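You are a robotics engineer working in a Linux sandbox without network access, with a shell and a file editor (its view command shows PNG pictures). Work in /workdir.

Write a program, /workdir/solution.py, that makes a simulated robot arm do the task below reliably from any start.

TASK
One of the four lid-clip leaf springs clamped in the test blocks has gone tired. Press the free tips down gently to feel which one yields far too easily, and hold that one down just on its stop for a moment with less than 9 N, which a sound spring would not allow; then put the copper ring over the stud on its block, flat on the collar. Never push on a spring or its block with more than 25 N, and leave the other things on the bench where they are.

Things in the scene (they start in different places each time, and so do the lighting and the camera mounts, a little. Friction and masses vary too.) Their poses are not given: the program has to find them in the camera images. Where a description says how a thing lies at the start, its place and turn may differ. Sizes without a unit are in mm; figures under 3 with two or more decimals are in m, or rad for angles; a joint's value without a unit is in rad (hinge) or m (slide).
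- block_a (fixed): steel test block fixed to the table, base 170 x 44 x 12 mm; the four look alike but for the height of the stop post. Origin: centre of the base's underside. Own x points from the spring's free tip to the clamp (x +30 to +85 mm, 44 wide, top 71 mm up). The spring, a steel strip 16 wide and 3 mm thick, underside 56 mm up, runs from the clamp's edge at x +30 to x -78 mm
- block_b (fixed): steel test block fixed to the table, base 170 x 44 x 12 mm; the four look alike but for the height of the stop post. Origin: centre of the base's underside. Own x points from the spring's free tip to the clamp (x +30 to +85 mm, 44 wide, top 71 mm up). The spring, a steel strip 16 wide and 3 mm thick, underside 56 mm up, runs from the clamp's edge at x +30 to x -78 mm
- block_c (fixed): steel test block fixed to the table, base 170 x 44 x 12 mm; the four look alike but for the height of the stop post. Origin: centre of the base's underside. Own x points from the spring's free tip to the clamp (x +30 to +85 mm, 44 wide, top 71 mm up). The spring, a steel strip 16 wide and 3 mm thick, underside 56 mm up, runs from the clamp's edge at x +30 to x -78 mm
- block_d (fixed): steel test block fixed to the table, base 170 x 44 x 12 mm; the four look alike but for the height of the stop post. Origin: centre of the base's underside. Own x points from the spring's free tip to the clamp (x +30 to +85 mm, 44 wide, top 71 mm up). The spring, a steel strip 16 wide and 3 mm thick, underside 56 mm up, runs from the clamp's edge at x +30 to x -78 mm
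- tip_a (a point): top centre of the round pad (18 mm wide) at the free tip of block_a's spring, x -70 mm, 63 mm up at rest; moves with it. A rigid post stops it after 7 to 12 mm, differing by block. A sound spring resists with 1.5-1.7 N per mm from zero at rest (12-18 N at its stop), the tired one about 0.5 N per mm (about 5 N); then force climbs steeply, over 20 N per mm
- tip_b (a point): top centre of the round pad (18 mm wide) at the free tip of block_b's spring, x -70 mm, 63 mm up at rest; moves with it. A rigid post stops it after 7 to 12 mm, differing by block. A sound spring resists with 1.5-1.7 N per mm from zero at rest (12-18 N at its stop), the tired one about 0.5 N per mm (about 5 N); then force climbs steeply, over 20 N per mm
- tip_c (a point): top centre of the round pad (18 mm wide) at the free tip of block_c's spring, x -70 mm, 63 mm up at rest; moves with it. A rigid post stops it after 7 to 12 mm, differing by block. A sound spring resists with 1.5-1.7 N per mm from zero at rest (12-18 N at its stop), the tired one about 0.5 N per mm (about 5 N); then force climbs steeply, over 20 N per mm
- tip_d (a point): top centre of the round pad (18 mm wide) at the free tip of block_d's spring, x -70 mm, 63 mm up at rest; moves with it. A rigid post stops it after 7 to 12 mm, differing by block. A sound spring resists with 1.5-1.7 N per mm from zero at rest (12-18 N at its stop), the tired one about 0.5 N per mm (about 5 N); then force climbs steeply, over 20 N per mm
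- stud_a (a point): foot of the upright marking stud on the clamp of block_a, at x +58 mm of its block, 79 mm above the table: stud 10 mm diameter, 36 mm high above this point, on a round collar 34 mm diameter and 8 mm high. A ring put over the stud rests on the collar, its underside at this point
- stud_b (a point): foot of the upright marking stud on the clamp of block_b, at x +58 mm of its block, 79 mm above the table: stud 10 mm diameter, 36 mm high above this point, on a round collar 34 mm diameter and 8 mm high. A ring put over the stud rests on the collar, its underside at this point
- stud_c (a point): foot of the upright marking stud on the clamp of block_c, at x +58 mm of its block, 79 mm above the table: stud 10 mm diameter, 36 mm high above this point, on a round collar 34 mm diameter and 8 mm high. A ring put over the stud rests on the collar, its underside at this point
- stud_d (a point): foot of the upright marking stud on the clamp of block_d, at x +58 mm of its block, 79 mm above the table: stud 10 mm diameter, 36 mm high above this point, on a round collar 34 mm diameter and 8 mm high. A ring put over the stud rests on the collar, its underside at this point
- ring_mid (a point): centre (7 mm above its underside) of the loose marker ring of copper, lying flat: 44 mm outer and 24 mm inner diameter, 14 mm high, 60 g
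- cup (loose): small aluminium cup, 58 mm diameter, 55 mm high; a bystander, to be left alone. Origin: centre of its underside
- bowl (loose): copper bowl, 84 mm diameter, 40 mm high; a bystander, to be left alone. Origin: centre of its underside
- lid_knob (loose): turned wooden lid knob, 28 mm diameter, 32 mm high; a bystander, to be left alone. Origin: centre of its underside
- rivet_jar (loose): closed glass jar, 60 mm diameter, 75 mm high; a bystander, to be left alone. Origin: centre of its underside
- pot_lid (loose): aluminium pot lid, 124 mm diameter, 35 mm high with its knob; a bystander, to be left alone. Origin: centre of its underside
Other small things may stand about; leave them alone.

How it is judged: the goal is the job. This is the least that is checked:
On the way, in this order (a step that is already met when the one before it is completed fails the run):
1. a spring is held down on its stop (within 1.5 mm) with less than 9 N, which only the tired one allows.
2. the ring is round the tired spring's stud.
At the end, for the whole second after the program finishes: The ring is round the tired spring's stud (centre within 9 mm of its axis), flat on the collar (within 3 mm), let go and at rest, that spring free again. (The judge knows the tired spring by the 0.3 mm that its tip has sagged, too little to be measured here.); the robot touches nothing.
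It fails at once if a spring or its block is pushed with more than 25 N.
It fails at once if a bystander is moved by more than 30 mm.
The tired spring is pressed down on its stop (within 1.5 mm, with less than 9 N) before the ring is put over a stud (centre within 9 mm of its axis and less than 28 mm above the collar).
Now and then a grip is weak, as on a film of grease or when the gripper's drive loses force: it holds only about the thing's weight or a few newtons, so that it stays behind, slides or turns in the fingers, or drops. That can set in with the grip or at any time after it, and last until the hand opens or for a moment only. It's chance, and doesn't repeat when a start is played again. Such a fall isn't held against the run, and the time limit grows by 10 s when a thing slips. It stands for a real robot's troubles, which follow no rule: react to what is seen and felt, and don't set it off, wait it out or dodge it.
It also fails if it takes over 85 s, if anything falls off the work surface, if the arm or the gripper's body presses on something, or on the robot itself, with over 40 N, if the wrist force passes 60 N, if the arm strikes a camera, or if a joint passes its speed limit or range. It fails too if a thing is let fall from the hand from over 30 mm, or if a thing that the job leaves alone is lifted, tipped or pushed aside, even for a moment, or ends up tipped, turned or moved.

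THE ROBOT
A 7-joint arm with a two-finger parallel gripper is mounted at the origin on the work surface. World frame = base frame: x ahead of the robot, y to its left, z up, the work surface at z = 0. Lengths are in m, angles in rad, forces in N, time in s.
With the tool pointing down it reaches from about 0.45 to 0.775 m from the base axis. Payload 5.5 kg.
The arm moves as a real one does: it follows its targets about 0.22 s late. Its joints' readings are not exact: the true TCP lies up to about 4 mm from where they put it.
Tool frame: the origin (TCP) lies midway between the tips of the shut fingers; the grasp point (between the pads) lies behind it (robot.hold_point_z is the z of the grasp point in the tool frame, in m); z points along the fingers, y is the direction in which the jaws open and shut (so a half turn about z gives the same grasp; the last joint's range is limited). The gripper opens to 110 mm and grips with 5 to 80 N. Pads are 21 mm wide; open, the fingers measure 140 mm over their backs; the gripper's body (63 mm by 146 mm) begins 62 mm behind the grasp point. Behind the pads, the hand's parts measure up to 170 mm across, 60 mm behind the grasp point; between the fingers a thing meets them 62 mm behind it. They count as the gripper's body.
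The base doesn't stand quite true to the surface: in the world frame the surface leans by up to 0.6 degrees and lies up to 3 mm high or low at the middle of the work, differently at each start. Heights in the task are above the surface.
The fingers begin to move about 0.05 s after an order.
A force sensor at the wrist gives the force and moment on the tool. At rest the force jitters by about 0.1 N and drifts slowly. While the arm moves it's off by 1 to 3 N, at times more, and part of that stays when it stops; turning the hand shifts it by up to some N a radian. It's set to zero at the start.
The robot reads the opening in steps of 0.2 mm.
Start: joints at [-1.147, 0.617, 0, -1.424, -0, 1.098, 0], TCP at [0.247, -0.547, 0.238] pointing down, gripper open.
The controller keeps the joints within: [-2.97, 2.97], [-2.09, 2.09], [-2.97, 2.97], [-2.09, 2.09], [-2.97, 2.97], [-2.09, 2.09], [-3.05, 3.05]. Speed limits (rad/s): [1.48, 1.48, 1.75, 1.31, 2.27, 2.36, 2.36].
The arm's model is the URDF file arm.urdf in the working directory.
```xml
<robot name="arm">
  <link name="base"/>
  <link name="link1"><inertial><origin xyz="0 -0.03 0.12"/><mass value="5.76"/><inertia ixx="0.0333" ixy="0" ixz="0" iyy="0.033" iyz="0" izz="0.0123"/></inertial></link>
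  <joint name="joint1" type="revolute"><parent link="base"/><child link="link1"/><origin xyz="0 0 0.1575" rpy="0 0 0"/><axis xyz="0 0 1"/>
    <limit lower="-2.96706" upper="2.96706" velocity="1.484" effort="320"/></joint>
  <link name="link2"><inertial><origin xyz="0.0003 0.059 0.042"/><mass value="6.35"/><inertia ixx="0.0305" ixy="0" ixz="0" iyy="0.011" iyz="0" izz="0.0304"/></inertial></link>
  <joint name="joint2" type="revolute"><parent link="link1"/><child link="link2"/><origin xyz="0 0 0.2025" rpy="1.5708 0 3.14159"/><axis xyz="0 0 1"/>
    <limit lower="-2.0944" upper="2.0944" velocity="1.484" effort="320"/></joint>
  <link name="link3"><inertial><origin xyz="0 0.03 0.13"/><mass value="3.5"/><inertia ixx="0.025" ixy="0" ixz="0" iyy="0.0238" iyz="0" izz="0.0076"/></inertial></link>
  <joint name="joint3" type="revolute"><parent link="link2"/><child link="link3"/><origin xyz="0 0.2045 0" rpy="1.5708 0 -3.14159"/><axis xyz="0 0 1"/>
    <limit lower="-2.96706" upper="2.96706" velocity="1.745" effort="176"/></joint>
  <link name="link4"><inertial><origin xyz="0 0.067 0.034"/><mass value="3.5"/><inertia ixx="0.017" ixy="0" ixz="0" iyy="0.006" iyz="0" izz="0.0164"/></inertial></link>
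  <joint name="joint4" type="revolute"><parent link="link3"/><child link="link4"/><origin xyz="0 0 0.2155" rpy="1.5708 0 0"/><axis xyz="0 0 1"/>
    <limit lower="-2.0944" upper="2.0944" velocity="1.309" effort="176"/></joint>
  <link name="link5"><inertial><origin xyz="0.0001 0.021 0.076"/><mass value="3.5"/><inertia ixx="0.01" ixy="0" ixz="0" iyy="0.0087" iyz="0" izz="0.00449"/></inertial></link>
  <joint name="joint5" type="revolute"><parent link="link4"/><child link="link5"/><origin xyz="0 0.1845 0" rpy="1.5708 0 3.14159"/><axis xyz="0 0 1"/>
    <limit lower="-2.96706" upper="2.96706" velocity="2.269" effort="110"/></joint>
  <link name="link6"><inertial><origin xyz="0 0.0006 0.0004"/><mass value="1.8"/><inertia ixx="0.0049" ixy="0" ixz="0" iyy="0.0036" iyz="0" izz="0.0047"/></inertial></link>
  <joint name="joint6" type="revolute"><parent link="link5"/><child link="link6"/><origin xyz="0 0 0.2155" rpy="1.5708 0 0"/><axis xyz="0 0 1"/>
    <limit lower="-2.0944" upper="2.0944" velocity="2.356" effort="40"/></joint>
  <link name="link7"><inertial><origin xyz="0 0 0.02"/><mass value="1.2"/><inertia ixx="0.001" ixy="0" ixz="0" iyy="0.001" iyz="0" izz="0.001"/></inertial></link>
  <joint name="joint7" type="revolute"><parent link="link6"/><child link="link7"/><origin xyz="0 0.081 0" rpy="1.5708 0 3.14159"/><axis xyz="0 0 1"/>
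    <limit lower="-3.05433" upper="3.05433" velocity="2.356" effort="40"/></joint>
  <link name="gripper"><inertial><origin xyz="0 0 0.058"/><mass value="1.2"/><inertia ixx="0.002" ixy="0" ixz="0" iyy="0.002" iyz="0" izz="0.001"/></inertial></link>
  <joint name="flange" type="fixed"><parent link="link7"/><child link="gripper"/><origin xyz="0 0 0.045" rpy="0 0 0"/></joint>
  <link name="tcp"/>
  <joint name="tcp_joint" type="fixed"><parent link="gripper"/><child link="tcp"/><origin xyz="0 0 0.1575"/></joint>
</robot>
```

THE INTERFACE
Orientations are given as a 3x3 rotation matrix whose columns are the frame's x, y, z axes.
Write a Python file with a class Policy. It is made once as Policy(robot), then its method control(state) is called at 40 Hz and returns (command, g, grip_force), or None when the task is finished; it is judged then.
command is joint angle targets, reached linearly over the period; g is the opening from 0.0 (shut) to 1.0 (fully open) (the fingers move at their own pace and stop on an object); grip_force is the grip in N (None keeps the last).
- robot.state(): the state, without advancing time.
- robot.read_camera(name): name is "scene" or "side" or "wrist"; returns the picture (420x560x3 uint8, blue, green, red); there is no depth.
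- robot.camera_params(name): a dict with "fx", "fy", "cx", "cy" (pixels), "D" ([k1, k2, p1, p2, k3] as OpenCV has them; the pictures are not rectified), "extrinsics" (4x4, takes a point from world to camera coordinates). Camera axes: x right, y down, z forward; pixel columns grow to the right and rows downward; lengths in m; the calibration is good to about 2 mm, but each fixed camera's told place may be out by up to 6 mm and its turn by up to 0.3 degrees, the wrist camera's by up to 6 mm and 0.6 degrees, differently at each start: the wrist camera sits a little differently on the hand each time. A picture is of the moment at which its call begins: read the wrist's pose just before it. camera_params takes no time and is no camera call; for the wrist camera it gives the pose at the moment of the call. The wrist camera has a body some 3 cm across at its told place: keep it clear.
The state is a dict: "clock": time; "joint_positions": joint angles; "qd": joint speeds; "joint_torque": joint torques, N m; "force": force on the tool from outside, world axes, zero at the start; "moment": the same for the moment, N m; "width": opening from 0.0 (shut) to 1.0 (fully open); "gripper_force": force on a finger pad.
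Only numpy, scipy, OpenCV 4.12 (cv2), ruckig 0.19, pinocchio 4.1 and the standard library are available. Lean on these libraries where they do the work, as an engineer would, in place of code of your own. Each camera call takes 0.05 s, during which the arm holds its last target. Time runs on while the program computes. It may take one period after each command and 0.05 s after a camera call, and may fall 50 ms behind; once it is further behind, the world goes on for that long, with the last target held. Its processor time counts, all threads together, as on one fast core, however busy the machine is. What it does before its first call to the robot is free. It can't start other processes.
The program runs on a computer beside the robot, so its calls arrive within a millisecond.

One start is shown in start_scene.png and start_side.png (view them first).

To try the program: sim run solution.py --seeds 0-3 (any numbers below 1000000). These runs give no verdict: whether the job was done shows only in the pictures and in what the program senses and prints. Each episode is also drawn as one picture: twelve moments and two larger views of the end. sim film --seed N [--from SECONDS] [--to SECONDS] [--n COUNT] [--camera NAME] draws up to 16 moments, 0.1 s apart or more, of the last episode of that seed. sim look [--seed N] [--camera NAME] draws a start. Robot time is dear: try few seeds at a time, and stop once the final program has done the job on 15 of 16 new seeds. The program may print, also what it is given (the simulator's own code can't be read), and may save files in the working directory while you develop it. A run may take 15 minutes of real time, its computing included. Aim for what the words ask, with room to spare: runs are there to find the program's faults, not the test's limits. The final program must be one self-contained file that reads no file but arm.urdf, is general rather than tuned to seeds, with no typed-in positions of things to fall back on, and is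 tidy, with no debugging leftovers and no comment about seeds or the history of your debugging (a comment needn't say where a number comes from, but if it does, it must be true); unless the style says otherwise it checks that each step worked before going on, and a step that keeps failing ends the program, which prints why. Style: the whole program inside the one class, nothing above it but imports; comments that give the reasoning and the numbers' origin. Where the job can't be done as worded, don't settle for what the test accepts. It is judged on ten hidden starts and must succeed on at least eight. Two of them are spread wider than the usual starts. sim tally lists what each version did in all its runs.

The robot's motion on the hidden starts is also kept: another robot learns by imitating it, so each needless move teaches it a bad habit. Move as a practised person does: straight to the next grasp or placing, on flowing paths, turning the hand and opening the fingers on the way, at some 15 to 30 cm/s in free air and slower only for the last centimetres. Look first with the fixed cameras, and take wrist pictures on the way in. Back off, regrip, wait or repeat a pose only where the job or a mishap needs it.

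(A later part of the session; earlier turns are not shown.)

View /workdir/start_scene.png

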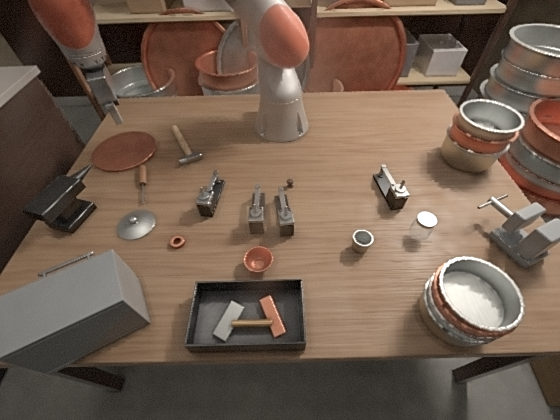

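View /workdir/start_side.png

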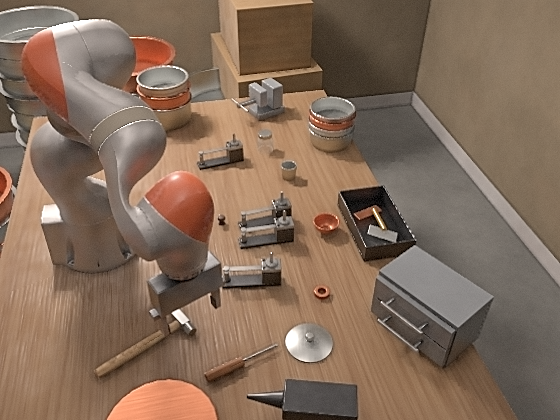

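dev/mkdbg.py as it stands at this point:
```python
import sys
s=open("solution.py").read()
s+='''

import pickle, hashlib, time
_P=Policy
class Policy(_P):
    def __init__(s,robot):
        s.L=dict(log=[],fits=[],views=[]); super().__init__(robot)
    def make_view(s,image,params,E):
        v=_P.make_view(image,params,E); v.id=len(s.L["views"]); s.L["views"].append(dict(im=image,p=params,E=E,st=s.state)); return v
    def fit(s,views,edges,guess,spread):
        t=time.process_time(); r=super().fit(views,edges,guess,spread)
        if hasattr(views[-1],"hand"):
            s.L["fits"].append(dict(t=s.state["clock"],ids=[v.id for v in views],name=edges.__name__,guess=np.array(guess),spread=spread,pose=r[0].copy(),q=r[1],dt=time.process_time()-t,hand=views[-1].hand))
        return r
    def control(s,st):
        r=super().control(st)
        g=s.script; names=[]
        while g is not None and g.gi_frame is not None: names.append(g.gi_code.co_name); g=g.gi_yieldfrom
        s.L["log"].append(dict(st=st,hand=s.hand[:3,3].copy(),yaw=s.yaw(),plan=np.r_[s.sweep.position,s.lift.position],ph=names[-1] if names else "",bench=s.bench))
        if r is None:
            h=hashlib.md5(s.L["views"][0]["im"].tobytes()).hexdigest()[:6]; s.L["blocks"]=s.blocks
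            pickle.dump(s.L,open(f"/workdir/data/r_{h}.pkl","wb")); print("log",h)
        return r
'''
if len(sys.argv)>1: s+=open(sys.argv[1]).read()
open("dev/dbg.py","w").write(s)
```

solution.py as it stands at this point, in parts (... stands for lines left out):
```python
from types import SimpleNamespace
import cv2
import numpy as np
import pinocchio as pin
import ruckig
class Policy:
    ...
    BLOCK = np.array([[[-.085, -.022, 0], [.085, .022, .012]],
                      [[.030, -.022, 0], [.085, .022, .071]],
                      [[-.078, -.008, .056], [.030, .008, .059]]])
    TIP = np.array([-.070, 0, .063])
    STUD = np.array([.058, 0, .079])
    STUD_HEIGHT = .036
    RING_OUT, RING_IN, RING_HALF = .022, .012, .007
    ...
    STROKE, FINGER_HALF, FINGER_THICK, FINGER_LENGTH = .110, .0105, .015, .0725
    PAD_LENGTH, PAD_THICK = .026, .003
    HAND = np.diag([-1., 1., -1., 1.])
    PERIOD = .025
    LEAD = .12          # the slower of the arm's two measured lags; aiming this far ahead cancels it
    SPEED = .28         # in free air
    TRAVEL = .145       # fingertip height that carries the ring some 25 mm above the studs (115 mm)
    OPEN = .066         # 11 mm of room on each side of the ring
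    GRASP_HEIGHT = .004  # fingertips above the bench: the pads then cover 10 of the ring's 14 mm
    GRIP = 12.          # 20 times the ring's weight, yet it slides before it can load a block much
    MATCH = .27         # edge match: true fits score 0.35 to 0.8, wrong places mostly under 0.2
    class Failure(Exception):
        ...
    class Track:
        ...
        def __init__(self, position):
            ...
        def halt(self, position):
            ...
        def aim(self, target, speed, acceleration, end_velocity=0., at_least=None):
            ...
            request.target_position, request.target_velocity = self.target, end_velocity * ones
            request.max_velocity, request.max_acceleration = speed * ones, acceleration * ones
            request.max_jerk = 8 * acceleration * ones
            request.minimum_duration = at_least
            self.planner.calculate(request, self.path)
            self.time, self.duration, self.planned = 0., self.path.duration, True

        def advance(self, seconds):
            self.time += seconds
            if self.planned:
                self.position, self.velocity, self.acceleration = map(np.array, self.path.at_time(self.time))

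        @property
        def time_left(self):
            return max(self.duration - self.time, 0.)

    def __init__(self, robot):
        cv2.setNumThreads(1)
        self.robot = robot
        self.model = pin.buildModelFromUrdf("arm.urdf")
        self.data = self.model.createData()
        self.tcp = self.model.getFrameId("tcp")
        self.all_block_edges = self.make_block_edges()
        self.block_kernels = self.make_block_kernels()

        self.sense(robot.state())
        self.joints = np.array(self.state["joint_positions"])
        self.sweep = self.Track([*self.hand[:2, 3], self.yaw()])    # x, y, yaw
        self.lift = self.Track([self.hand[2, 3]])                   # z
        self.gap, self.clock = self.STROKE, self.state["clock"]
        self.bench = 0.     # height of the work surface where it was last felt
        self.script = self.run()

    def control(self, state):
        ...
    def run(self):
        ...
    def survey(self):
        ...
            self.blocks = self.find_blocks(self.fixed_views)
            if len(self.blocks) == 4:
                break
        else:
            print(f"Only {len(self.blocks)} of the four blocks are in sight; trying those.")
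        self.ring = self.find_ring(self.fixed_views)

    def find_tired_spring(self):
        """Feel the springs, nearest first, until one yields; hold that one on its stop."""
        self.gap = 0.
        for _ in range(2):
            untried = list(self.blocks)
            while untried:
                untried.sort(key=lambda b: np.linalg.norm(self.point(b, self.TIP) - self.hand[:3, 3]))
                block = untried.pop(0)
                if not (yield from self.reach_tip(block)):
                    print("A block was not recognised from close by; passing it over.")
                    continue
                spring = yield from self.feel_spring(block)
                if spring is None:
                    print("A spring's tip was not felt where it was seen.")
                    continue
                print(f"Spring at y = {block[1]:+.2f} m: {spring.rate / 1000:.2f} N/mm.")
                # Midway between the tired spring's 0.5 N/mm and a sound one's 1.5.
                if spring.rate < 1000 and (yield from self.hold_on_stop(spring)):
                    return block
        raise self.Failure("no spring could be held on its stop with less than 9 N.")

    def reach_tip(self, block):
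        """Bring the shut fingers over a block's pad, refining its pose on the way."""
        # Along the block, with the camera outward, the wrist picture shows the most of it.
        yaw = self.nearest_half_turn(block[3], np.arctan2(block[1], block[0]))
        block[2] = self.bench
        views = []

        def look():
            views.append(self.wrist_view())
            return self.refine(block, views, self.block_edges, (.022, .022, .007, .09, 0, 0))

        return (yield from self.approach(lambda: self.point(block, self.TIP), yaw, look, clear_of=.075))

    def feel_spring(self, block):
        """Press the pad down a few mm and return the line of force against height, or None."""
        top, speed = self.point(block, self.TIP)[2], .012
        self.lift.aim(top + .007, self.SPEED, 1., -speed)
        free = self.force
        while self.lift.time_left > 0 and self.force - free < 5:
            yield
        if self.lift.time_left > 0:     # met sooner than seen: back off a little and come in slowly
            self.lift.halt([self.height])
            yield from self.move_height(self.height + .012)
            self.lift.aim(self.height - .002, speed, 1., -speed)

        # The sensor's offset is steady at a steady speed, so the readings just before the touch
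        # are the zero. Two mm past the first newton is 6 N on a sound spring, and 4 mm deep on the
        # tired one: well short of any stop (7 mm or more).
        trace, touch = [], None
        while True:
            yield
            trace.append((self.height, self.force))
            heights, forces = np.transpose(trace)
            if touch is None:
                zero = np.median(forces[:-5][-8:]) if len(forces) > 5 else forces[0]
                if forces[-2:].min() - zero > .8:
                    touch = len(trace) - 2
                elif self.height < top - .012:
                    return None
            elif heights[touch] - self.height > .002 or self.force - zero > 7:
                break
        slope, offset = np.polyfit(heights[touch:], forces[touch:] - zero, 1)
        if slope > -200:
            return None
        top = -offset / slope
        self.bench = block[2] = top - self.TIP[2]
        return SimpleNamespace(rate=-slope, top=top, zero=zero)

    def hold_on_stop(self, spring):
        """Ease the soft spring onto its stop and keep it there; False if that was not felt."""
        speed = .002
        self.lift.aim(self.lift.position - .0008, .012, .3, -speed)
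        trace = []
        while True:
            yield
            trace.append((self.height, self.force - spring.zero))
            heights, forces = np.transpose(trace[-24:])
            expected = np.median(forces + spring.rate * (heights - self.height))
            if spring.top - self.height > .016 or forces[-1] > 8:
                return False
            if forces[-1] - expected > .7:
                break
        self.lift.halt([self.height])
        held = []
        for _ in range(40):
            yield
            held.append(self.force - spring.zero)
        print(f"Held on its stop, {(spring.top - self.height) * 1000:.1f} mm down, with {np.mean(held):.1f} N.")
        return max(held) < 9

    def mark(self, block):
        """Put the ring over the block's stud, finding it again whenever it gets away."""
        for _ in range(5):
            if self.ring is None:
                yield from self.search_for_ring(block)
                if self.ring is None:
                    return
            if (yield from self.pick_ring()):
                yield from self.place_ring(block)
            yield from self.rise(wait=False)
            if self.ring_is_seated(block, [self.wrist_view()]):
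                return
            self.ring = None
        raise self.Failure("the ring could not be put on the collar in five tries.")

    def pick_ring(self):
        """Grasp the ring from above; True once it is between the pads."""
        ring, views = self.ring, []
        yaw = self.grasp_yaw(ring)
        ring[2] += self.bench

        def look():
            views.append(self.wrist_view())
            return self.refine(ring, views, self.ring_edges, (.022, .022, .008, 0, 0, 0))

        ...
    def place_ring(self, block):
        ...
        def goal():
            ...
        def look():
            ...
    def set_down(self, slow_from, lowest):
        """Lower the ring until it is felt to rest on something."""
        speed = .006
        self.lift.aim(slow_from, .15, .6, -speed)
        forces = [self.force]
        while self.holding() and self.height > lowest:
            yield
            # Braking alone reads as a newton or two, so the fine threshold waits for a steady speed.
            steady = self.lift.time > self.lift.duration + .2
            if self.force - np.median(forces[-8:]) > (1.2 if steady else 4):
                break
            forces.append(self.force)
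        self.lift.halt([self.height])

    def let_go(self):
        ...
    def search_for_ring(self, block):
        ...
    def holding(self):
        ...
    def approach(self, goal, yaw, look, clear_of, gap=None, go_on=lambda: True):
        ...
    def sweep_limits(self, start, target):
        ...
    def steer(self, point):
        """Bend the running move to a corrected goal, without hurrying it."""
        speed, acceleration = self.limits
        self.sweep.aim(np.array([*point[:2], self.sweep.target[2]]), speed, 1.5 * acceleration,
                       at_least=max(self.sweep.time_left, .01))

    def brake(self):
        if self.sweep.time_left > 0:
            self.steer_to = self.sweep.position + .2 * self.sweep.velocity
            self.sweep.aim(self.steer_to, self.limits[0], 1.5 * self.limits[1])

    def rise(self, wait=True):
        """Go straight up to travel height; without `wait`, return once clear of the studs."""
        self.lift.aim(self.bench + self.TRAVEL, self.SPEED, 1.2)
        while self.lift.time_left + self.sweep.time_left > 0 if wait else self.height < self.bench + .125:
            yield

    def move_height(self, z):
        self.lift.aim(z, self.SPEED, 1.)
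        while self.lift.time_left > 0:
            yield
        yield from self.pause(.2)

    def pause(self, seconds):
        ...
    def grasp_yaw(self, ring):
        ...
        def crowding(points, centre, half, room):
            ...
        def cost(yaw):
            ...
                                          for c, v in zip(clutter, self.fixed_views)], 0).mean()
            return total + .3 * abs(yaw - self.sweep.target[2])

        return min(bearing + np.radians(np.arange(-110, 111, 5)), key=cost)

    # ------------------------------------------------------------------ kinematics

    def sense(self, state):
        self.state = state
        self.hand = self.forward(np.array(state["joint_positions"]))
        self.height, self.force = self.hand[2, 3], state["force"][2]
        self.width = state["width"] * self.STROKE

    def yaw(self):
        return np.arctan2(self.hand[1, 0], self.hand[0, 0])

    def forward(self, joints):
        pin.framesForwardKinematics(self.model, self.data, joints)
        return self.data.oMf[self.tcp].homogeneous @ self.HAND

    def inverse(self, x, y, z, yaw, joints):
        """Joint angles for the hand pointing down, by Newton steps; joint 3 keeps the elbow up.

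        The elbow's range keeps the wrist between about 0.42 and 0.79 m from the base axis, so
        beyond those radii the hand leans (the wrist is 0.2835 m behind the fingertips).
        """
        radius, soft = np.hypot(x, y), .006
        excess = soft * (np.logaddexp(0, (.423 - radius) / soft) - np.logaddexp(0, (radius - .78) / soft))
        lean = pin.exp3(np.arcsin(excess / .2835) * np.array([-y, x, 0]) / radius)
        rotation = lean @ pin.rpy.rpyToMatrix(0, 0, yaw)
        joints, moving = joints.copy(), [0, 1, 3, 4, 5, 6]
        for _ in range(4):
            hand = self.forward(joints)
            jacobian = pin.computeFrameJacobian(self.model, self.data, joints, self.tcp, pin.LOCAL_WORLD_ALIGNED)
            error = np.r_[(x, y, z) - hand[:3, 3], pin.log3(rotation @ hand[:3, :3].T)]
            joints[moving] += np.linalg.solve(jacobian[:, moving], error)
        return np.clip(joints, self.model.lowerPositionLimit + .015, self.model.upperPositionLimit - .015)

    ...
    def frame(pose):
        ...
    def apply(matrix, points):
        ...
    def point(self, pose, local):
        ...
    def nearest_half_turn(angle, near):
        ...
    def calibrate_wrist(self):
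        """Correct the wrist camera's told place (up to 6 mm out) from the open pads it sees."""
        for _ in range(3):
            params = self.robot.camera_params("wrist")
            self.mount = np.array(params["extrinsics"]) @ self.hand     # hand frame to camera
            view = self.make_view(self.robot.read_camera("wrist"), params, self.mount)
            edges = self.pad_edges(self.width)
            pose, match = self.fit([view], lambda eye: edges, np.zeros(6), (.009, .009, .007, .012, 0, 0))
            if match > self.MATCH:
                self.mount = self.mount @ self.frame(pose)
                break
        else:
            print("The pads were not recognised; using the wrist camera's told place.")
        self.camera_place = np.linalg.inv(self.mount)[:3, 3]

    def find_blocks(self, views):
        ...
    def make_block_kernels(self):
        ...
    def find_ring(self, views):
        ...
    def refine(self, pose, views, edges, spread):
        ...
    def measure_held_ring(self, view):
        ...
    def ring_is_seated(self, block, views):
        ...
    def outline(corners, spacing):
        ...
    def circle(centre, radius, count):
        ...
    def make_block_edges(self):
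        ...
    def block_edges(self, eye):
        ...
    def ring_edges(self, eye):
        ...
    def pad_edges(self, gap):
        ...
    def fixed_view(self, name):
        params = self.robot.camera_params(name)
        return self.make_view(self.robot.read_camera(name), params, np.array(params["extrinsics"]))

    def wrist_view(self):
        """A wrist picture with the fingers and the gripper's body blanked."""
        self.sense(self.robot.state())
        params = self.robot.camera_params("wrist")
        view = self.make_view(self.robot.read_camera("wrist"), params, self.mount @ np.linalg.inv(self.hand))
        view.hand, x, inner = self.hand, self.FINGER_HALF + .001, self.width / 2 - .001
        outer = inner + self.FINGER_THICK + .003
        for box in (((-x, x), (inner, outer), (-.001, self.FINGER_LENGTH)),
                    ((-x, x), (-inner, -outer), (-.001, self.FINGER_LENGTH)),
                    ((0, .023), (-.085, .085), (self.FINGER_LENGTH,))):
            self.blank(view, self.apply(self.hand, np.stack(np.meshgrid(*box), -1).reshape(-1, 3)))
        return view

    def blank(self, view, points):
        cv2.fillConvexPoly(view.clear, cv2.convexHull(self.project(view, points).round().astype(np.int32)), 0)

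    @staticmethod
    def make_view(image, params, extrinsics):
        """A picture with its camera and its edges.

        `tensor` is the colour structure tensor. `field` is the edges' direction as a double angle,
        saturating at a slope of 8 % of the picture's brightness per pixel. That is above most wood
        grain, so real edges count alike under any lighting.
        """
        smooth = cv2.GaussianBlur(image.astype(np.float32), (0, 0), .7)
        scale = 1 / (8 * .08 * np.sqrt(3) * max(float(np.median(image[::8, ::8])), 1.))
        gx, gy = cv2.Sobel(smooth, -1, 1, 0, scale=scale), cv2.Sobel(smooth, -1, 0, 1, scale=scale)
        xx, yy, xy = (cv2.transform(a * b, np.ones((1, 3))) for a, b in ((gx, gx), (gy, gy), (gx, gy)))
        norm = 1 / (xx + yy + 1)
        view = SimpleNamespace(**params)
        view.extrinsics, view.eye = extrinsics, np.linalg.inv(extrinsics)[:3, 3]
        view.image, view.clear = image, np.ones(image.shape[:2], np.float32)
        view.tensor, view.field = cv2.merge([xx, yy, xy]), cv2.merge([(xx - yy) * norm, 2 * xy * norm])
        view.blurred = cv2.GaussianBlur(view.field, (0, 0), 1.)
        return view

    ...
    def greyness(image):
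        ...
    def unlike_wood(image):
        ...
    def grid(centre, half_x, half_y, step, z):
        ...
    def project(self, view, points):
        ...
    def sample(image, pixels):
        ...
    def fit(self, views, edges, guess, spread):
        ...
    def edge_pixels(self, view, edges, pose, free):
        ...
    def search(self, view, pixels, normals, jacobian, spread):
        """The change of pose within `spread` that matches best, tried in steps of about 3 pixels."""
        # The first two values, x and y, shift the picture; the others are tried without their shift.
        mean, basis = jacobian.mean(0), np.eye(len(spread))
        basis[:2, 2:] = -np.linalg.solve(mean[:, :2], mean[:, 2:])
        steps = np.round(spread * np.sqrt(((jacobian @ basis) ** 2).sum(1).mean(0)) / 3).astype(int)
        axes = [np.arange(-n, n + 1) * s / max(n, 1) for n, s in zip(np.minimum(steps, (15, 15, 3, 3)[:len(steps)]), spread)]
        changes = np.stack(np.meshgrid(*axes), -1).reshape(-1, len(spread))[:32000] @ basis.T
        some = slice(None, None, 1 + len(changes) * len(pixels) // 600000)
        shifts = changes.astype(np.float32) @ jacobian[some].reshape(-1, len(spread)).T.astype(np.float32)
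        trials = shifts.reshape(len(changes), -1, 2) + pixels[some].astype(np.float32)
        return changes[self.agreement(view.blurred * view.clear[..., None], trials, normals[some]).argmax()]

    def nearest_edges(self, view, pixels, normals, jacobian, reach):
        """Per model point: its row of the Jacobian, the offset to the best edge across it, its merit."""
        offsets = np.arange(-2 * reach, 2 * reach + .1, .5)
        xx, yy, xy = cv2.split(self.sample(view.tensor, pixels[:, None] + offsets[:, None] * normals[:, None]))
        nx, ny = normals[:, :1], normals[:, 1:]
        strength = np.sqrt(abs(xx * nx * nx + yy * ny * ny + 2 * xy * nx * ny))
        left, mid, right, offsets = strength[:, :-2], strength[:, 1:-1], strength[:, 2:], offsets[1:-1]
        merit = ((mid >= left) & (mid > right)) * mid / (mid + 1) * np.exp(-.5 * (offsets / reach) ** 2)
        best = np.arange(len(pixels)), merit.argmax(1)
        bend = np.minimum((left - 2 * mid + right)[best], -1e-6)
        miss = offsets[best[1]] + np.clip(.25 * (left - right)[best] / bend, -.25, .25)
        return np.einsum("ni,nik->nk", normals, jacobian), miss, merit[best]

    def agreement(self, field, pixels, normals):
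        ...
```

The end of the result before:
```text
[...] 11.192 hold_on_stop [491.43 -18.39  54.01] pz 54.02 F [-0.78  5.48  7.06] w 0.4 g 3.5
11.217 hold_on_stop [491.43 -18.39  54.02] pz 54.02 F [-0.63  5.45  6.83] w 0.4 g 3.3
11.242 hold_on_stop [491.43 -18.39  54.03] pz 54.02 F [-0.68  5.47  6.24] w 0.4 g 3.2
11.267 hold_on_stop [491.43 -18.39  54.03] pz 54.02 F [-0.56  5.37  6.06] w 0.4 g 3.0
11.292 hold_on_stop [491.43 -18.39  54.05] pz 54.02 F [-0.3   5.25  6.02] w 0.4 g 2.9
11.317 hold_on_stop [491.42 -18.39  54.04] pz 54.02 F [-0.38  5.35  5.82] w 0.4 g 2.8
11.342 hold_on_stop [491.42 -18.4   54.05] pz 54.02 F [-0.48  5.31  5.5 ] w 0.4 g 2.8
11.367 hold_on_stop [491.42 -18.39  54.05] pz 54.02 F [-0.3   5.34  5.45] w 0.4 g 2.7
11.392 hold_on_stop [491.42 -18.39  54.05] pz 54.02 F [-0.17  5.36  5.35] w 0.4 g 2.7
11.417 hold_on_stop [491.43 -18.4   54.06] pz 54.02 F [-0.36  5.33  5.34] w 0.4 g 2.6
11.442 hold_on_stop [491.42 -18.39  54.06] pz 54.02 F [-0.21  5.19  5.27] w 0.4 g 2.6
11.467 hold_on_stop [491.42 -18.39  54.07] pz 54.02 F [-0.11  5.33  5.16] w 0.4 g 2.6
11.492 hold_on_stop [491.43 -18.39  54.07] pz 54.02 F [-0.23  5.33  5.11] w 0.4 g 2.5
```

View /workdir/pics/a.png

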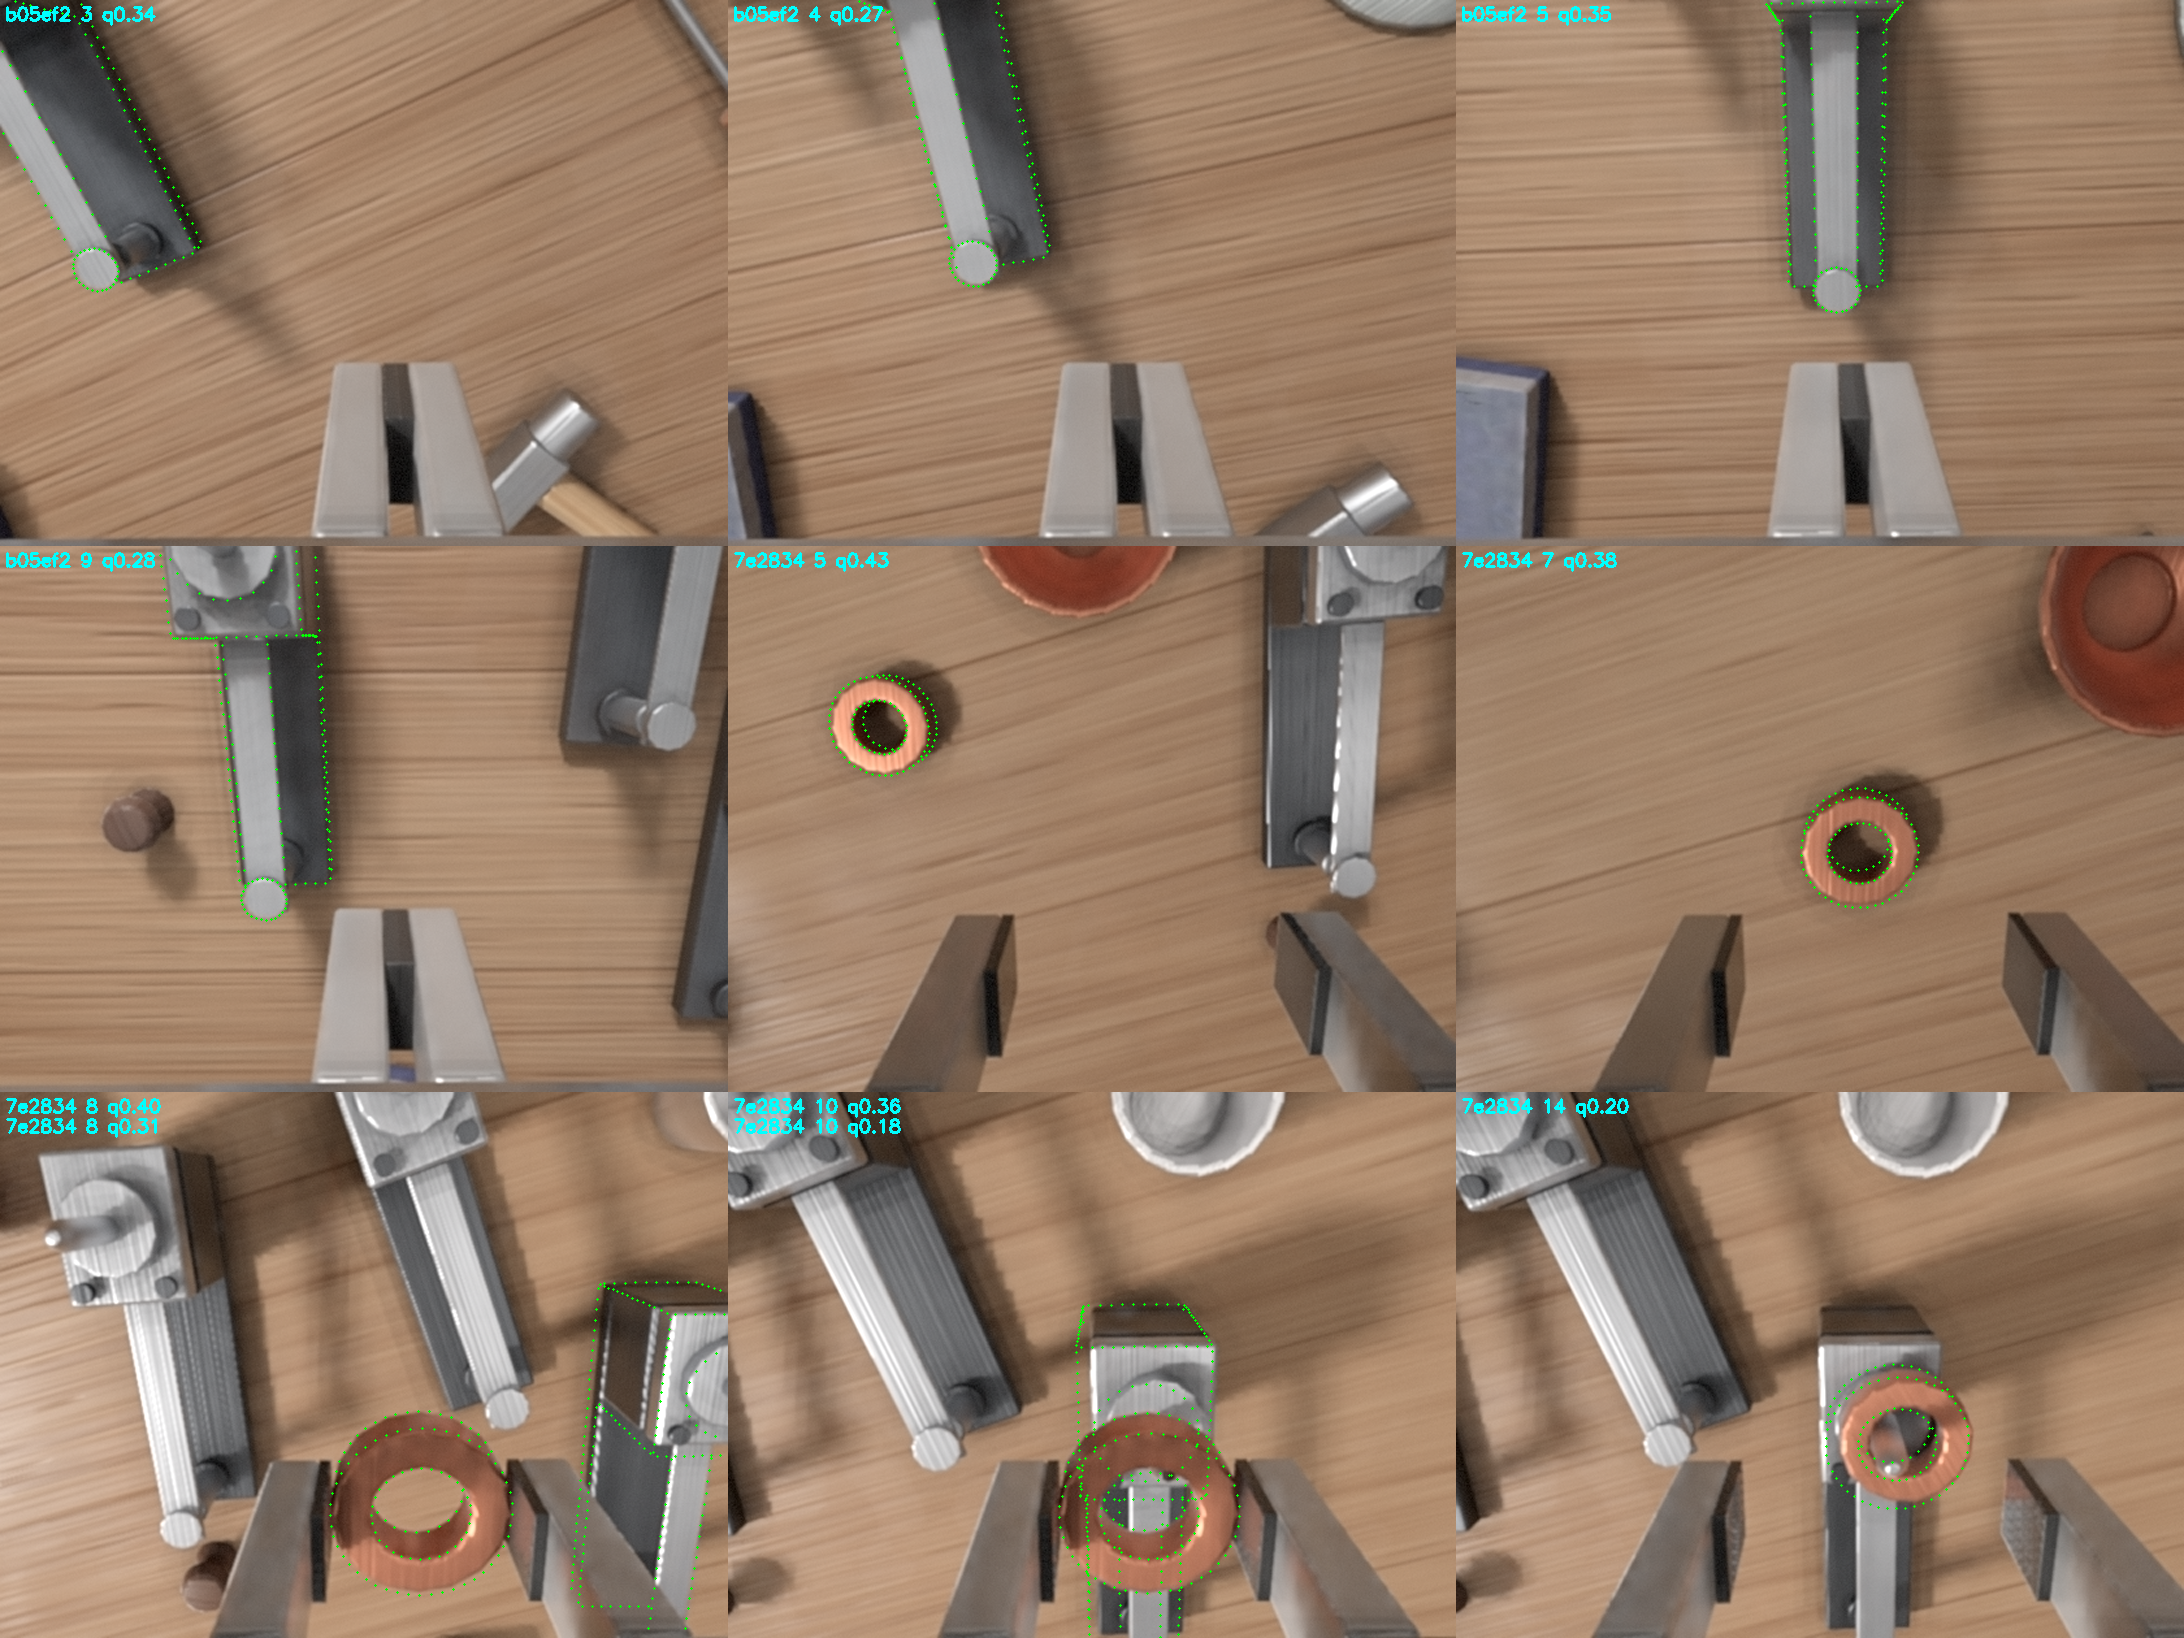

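```bash
cd /workdir; cat > dev/ed.py <<'E'
def load(): return open("solution.py").read()
def between(s,a,b,new):
    i=s.index(a); j=s.index(b,i); return s[:i]+new+s[j:]
def rep(s,a,b):
    assert s.count(a)==1,(s.count(a),a); return s.replace(a,b)
def save(s): open("solution.py","w").write(s)
E
cat > dev/e1.py <<'E'
from ed import *
s=load()
s=between(s,"    def find_tired_spring","    def mark(",'''    def find_tired_spring(self):
        """Feel the springs, nearest first, until one yields; hold that one on its stop."""
        self.gap = 0.
        for _ in range(2):
            untried = list(self.blocks)
            while untried:
                untried.sort(key=lambda b: np.linalg.norm(self.point(b, self.TIP) - self.hand[:3, 3]))
                block, views = untried.pop(0), []
                if not (yield from self.reach_tip(block, views)):
                    print("A block was not recognised from close by; passing it over.")
                    continue
                spring = yield from self.feel_spring(block)
                if spring is None:
                    print("A spring's tip was not felt where it was seen.")
                    continue
                print(f"Spring at y = {block[1]:+.2f} m: {spring.rate / 1000:.2f} N/mm.")
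                # About midway between the tired spring's 0.5 N/mm and a sound one's 1.5 to 1.7.
                if spring.rate < 1100 and (yield from self.hold_on_stop(spring)):
                    # With its height felt, the same pictures place the block, and its stud, better.
                    self.refine(block, views, self.block_edges, (.005, .005, 0, .02, 0, 0))
                    return block
        raise self.Failure("no spring could be held on its stop with less than 9 N.")

    def reach_tip(self, block, views):
        """Bring the shut fingers over a block's pad, refining its pose on the way."""
        # Along the block, with the camera outward, the wrist picture shows the most of it.
        yaw = self.nearest_half_turn(block[3], np.arctan2(block[1], block[0]))
        block[2] = self.bench

        def look():
            views.append(self.wrist_view())
            return self.refine(block, views, self.block_edges, (.022, .022, .007, .09, 0, 0))

        return (yield from self.approach(lambda: self.point(block, self.TIP), yaw, look, clear_of=.075))

    def feel_spring(self, block):
        """Press the pad down a few mm and return the spring's line of force, or None."""
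        tip = self.point(block, self.TIP)
        slow_from = self.TIP[2] + max(block[2], self.bench) + self.bench_doubt(tip) + .002
        self.lift.aim(slow_from, self.SPEED, 1., -.012)
        trace = []
        while self.height > slow_from - .028:
            yield
            trace.append((self.height, self.force))
            if len(trace) < 6:
                continue
            spring = self.fit_spring([point for point in trace if point[0] < slow_from + .012] or trace)
            depth = spring.top - self.height
            # 3 mm is 5 N on a sound spring, and 2 N is at most 5 mm on the tired one: enough to
            # tell them apart, and short of the nearest stop (7 mm).
            enough = self.lift.time_left == 0 and depth > .003 and spring.rate * depth > 2
            if enough or self.force - np.median(np.array(trace)[:, 1]) > 7:
                if not 200 < spring.rate < 4000:
                    return None
                self.bench = block[2] = spring.top - self.TIP[2]
                self.felt_at = tip
                return spring
        return None

    @staticmethod
    def fit_spring(trace):
        """Fit force = zero + rate * depth below top to (height, force) readings.

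        The readings above the pad give the sensor's zero, which moves by newtons between presses.
        """
        heights, forces = np.transpose(trace)
        tops = heights.min() + np.arange(.0005, .015, .0001)
        depths = np.maximum(tops[:, None] - heights, 0)
        centred = depths - depths.mean(1, keepdims=True)
        rates = np.maximum(centred @ forces, 0) / ((centred ** 2).sum(1) + 1e-12)
        best = (rates * (centred @ forces)).argmax()
        return SimpleNamespace(top=tops[best], rate=rates[best], trace=list(trace),
                               zero=forces.mean() - rates[best] * depths[best].mean())

    def hold_on_stop(self, spring):
        """Ease the soft spring onto its stop and keep it there; False if no stop is felt."""
        held, load = [], 0.
        self.lift.aim(min(spring.top - .0062, self.lift.position[0] - .0005), .012, .3, -.002)
        while len(held) < 40:
            yield
            depth, load = spring.top - self.height, self.force - spring.zero
            own = spring.rate * depth       # what the spring alone pushes back with
            if depth > .015 or own > 7.5:
                break
            if load - own > .6 and depth > .005 and not held:
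                self.lift.halt([self.height])
            elif held:
                # Keep 1 N on the stop. At its 25 N/mm this gain settles in 0.4 s without ringing.
                self.lift.halt(self.lift.position + 1e-4 * (load - own - 1) * self.PERIOD)
            else:
                spring.trace.append((self.height, self.force))
                spring = self.fit_spring(spring.trace)
                if self.lift.time_left == 0:
                    # Meeting the stop was measured to add 0.6 N plus 1.9 N per mm/s before the arm
                    # halts, so slow down as the spring's own force rises, for a peak under 8 N.
                    self.lift.creep(-np.clip((7.3 - own) / 1900, .0004, .002))
                continue
            held.append(load - own)
        if len(held) < 40 or np.mean(held[-10:]) < .5 or load > 8.5:
            print("No stop was felt under that spring.")
            return False
        print(f"Held on its stop, {depth * 1000:.1f} mm down, with {load:.1f} N.")
        return True

    def bench_doubt(self, place):
        """How far the surface at `place` may lie from `bench`: it leans by up to 0.6 degrees."""
        if self.felt_at is None:
            return .007     # its own 3 mm and the arm's 4 mm
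        return .001 + .0105 * np.linalg.norm(place[:2] - self.felt_at[:2])

''')
s=rep(s,'''        def advance(self, seconds):
            self.time += seconds
            if self.planned:
                self.position, self.velocity, self.acceleration = map(np.array, self.path.at_time(self.time))
''','''        def creep(self, velocity):
            """Drop the plan and go on at a small steady speed."""
            self.halt(self.position)
            self.velocity = self.velocity + velocity

        def advance(self, seconds):
            self.time += seconds
            if self.planned:
                self.position, self.velocity, self.acceleration = map(np.array, self.path.at_time(self.time))
            else:
                self.position = self.position + seconds * self.velocity
''')
s=rep(s,'''        self.sense(robot.state())
        self.joints''','''        self.state, self.climb = None, 0.
        self.sense(robot.state())
        self.joints''')
s=rep(s,'''        self.bench = 0.     # height of the work surface where it was last felt
''','''        self.bench, self.felt_at = 0., None     # the work surface's height, and where that was felt
''')
s=between(s,"    def sense(","    def yaw(",'''    def sense(self, state):
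        """Take in a state: the hand's pose, the opening, and the upward force free of inertia."""
        joints = np.array(state["joint_positions"])
        self.hand = self.forward(joints)
        self.height, self.width = self.hand[2, 3], state["width"] * self.STROKE
        climb = self.jacobian(joints)[2] @ state["qd"]
        seconds = state["clock"] - self.state["clock"] if self.state else np.inf
        self.force = state["force"][2] + self.HAND_MASS * (climb - self.climb) / max(seconds, self.PERIOD)
        self.state, self.climb = state, climb

''')
s=rep(s,'''    def inverse(self''','''    def jacobian(self, joints):
        return pin.computeFrameJacobian(self.model, self.data, joints, self.tcp, pin.LOCAL_WORLD_ALIGNED)

    def inverse(self''')
s=rep(s,'''            jacobian = pin.computeFrameJacobian(self.model, self.data, joints, self.tcp, pin.LOCAL_WORLD_ALIGNED)
''','')
s=rep(s,"solve(jacobian[:, moving]","solve(self.jacobian(joints)[:, moving]")
s=rep(s,'''    HAND = np''','''    HAND_MASS = 2.4     # last link and gripper in arm.urdf; the sensor reads their inertia as force
    HAND = np''')
s=rep(s,'''        self.sense(self.robot.state())
        params = self.robot.camera_params("wrist")
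        view = self.make_view(self.robot.read_camera("wrist"), params, self.mount @ np.linalg.inv(self.hand))
        view.hand, x, inner = self.hand, ''','''        hand = self.forward(np.array(self.robot.state()["joint_positions"]))
        params = self.robot.camera_params("wrist")
        view = self.make_view(self.robot.read_camera("wrist"), params, self.mount @ np.linalg.inv(hand), .045)
        view.hand, x, inner = hand, ''')
s=rep(s,"self.blank(view, self.apply(self.hand, np.stack","self.blank(view, self.apply(hand, np.stack")
s=rep(s,'params, self.mount)','params, self.mount, .045)')
s=rep(s,'np.array(params["extrinsics"]))\n','np.array(params["extrinsics"]), .08)\n')
s=rep(s,"def make_view(image, params, extrinsics):","def make_view(image, params, extrinsics, slope):")
s=rep(s,'''        saturating at a slope of 8 % of the picture's brightness per pixel. That is above most wood
        grain, so real edges count alike under any lighting.''','''        saturating at `slope` (a share of the picture's brightness per pixel, above most wood grain),
        so that real edges count alike under any lighting. Close views have softer edges.''')
s=rep(s,"(8 * .08 * np","(8 * slope * np")
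s=between(s,"        axes = [np.arange(-n","    def nearest_edges",'''        steps = np.minimum(steps, (14, 14, 2, 3)[:len(steps)])      # bounds the work
        axes = [np.arange(-n, n + 1) * s / max(n, 1) for n, s in zip(steps, spread)]
        changes = np.stack(np.meshgrid(*axes), -1).reshape(-1, len(spread)) @ basis.T
        field = view.blurred * view.clear[..., None]
        # Sift all changes with some of the points, then judge the best with every point.
        for some, keep in ((slice(None, None, 1 + len(changes) * len(pixels) // 400000), 300), (slice(None), 1)):
            shifts = changes.astype(np.float32) @ jacobian[some].reshape(-1, len(spread)).T.astype(np.float32)
            trials = shifts.reshape(len(changes), -1, 2) + pixels[some].astype(np.float32)
            changes = changes[np.argsort(-self.agreement(field, trials, normals[some]))[:keep]]
        return changes[0]

''')
s=rep(s,'''            # Braking alone reads as a newton or two, so the fine threshold waits for a steady speed.
            steady = self.lift.time > self.lift.duration + .2
            if self.force - np.median(forces[-8:]) > (1.2 if steady else 4):''','''            # The sensor is off by a newton or two at speed, so the fine threshold waits for the creep.
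            if self.force - np.median(forces[-8:]) > (1.2 if self.lift.time > self.lift.duration + .1 else 4):''')
s=rep(s,'''            self.steer_to = self.sweep.position + .2 * self.sweep.velocity
            self.sweep.aim(self.steer_to, self.limits[0], 1.5 * self.limits[1])''','''            speed, acceleration = self.limits
            self.sweep.aim(self.sweep.position + .2 * self.sweep.velocity, speed, 1.5 * acceleration)''')
s=between(s,"    def move_height","    def pause","")
save(s)
E
python3 dev/e1.py; sed -i 's/def make_view(s,image,params,E):/def make_view(s,image,params,E,sl):/; s/_P.make_view(image,params,E)/_P.make_view(image,params,E,sl)/' dev/mkdbg.py; sed -i 's/d\["E"\])/d["E"],.045)/' dev/ov.py; python3 dev/mkdbg.py; sim run dev/dbg.py --seeds 0-2
```

```text
seed 0: ran (31.21 s, 0.36 s of it while the program computed)
  peaks (forces smoothed over 0.04 s; joint_speed as a share of its limit): {'wrist_N': 7.62, 'joint_speed': 0.49}
  printed:
    Spring at y = -0.19 m: 1.57 N/mm.
    Spring at y = -0.12 m: 1.74 N/mm.
    Spring at y = +0.01 m: 0.67 N/mm.
    No stop was felt under that spring.
    Spring at y = +0.44 m: 1.91 N/mm.
    Spring at y = +0.44 m: 1.83 N/mm.
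    Spring at y = +0.01 m: 0.67 N/mm.
    No stop was felt under that spring.
    Spring at y = -0.12 m: 1.72 N/mm.
    Spring at y = -0.19 m: 1.77 N/mm.
    Stopped: no spring could be held on its stop with less than 9 N.
    log 7e2834
seed 1: ran (30.62 s, 0.82 s of it while the program computed)
  peaks (forces smoothed over 0.04 s; joint_speed as a share of its limit): {'wrist_N': 8.19, 'joint_speed': 0.5}
  printed:
    Spring at y = -0.24 m: 1.98 N/mm.
    Spring at y = -0.17 m: 1.88 N/mm.
    Spring at y = -0.02 m: 0.51 N/mm.
    No stop was felt under that spring.
    Spring at y = +0.27 m: 1.91 N/mm.
    Spring at y = +0.27 m: 1.59 N/mm.
    Spring at y = -0.02 m: 0.52 N/mm.
    No stop was felt under that spring.
    Spring at y = -0.18 m: 1.70 N/mm.
    Spring at y = -0.24 m: 1.79 N/mm.
    Stopped: no spring could be held on its stop with less than 9 N.
    log b05ef2
seed 2: ran (32.43 s, 0.83 s of it while the program computed)
  peaks (forces smoothed over 0.04 s; joint_speed as a share of its limit): {'wrist_N': 7.75, 'joint_speed': 0.53}
  printed:
    Spring at y = -0.38 m: 0.64 N/mm.
    No stop was felt under that spring.
    Spring at y = -0.07 m: 2.01 N/mm.
    Spring at y = +0.12 m: 1.72 N/mm.
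    Spring at y = +0.36 m: 1.74 N/mm.
    Spring at y = +0.35 m: 1.91 N/mm.
    Spring at y = +0.12 m: 1.80 N/mm.
    Spring at y = -0.07 m: 1.77 N/mm.
    Spring at y = -0.38 m: 0.61 N/mm.
    No stop was felt under that spring.
    Stopped: no spring could be held on its stop with less than 9 N.
    log 4be84b
seed 0 drawn, picture: /workdir/pics/film_20_0.png
seed 1 drawn, picture: /workdir/pics/film_20_1.png
seed 2 drawn, picture: /workdir/pics/film_20_2.png
3 run
```

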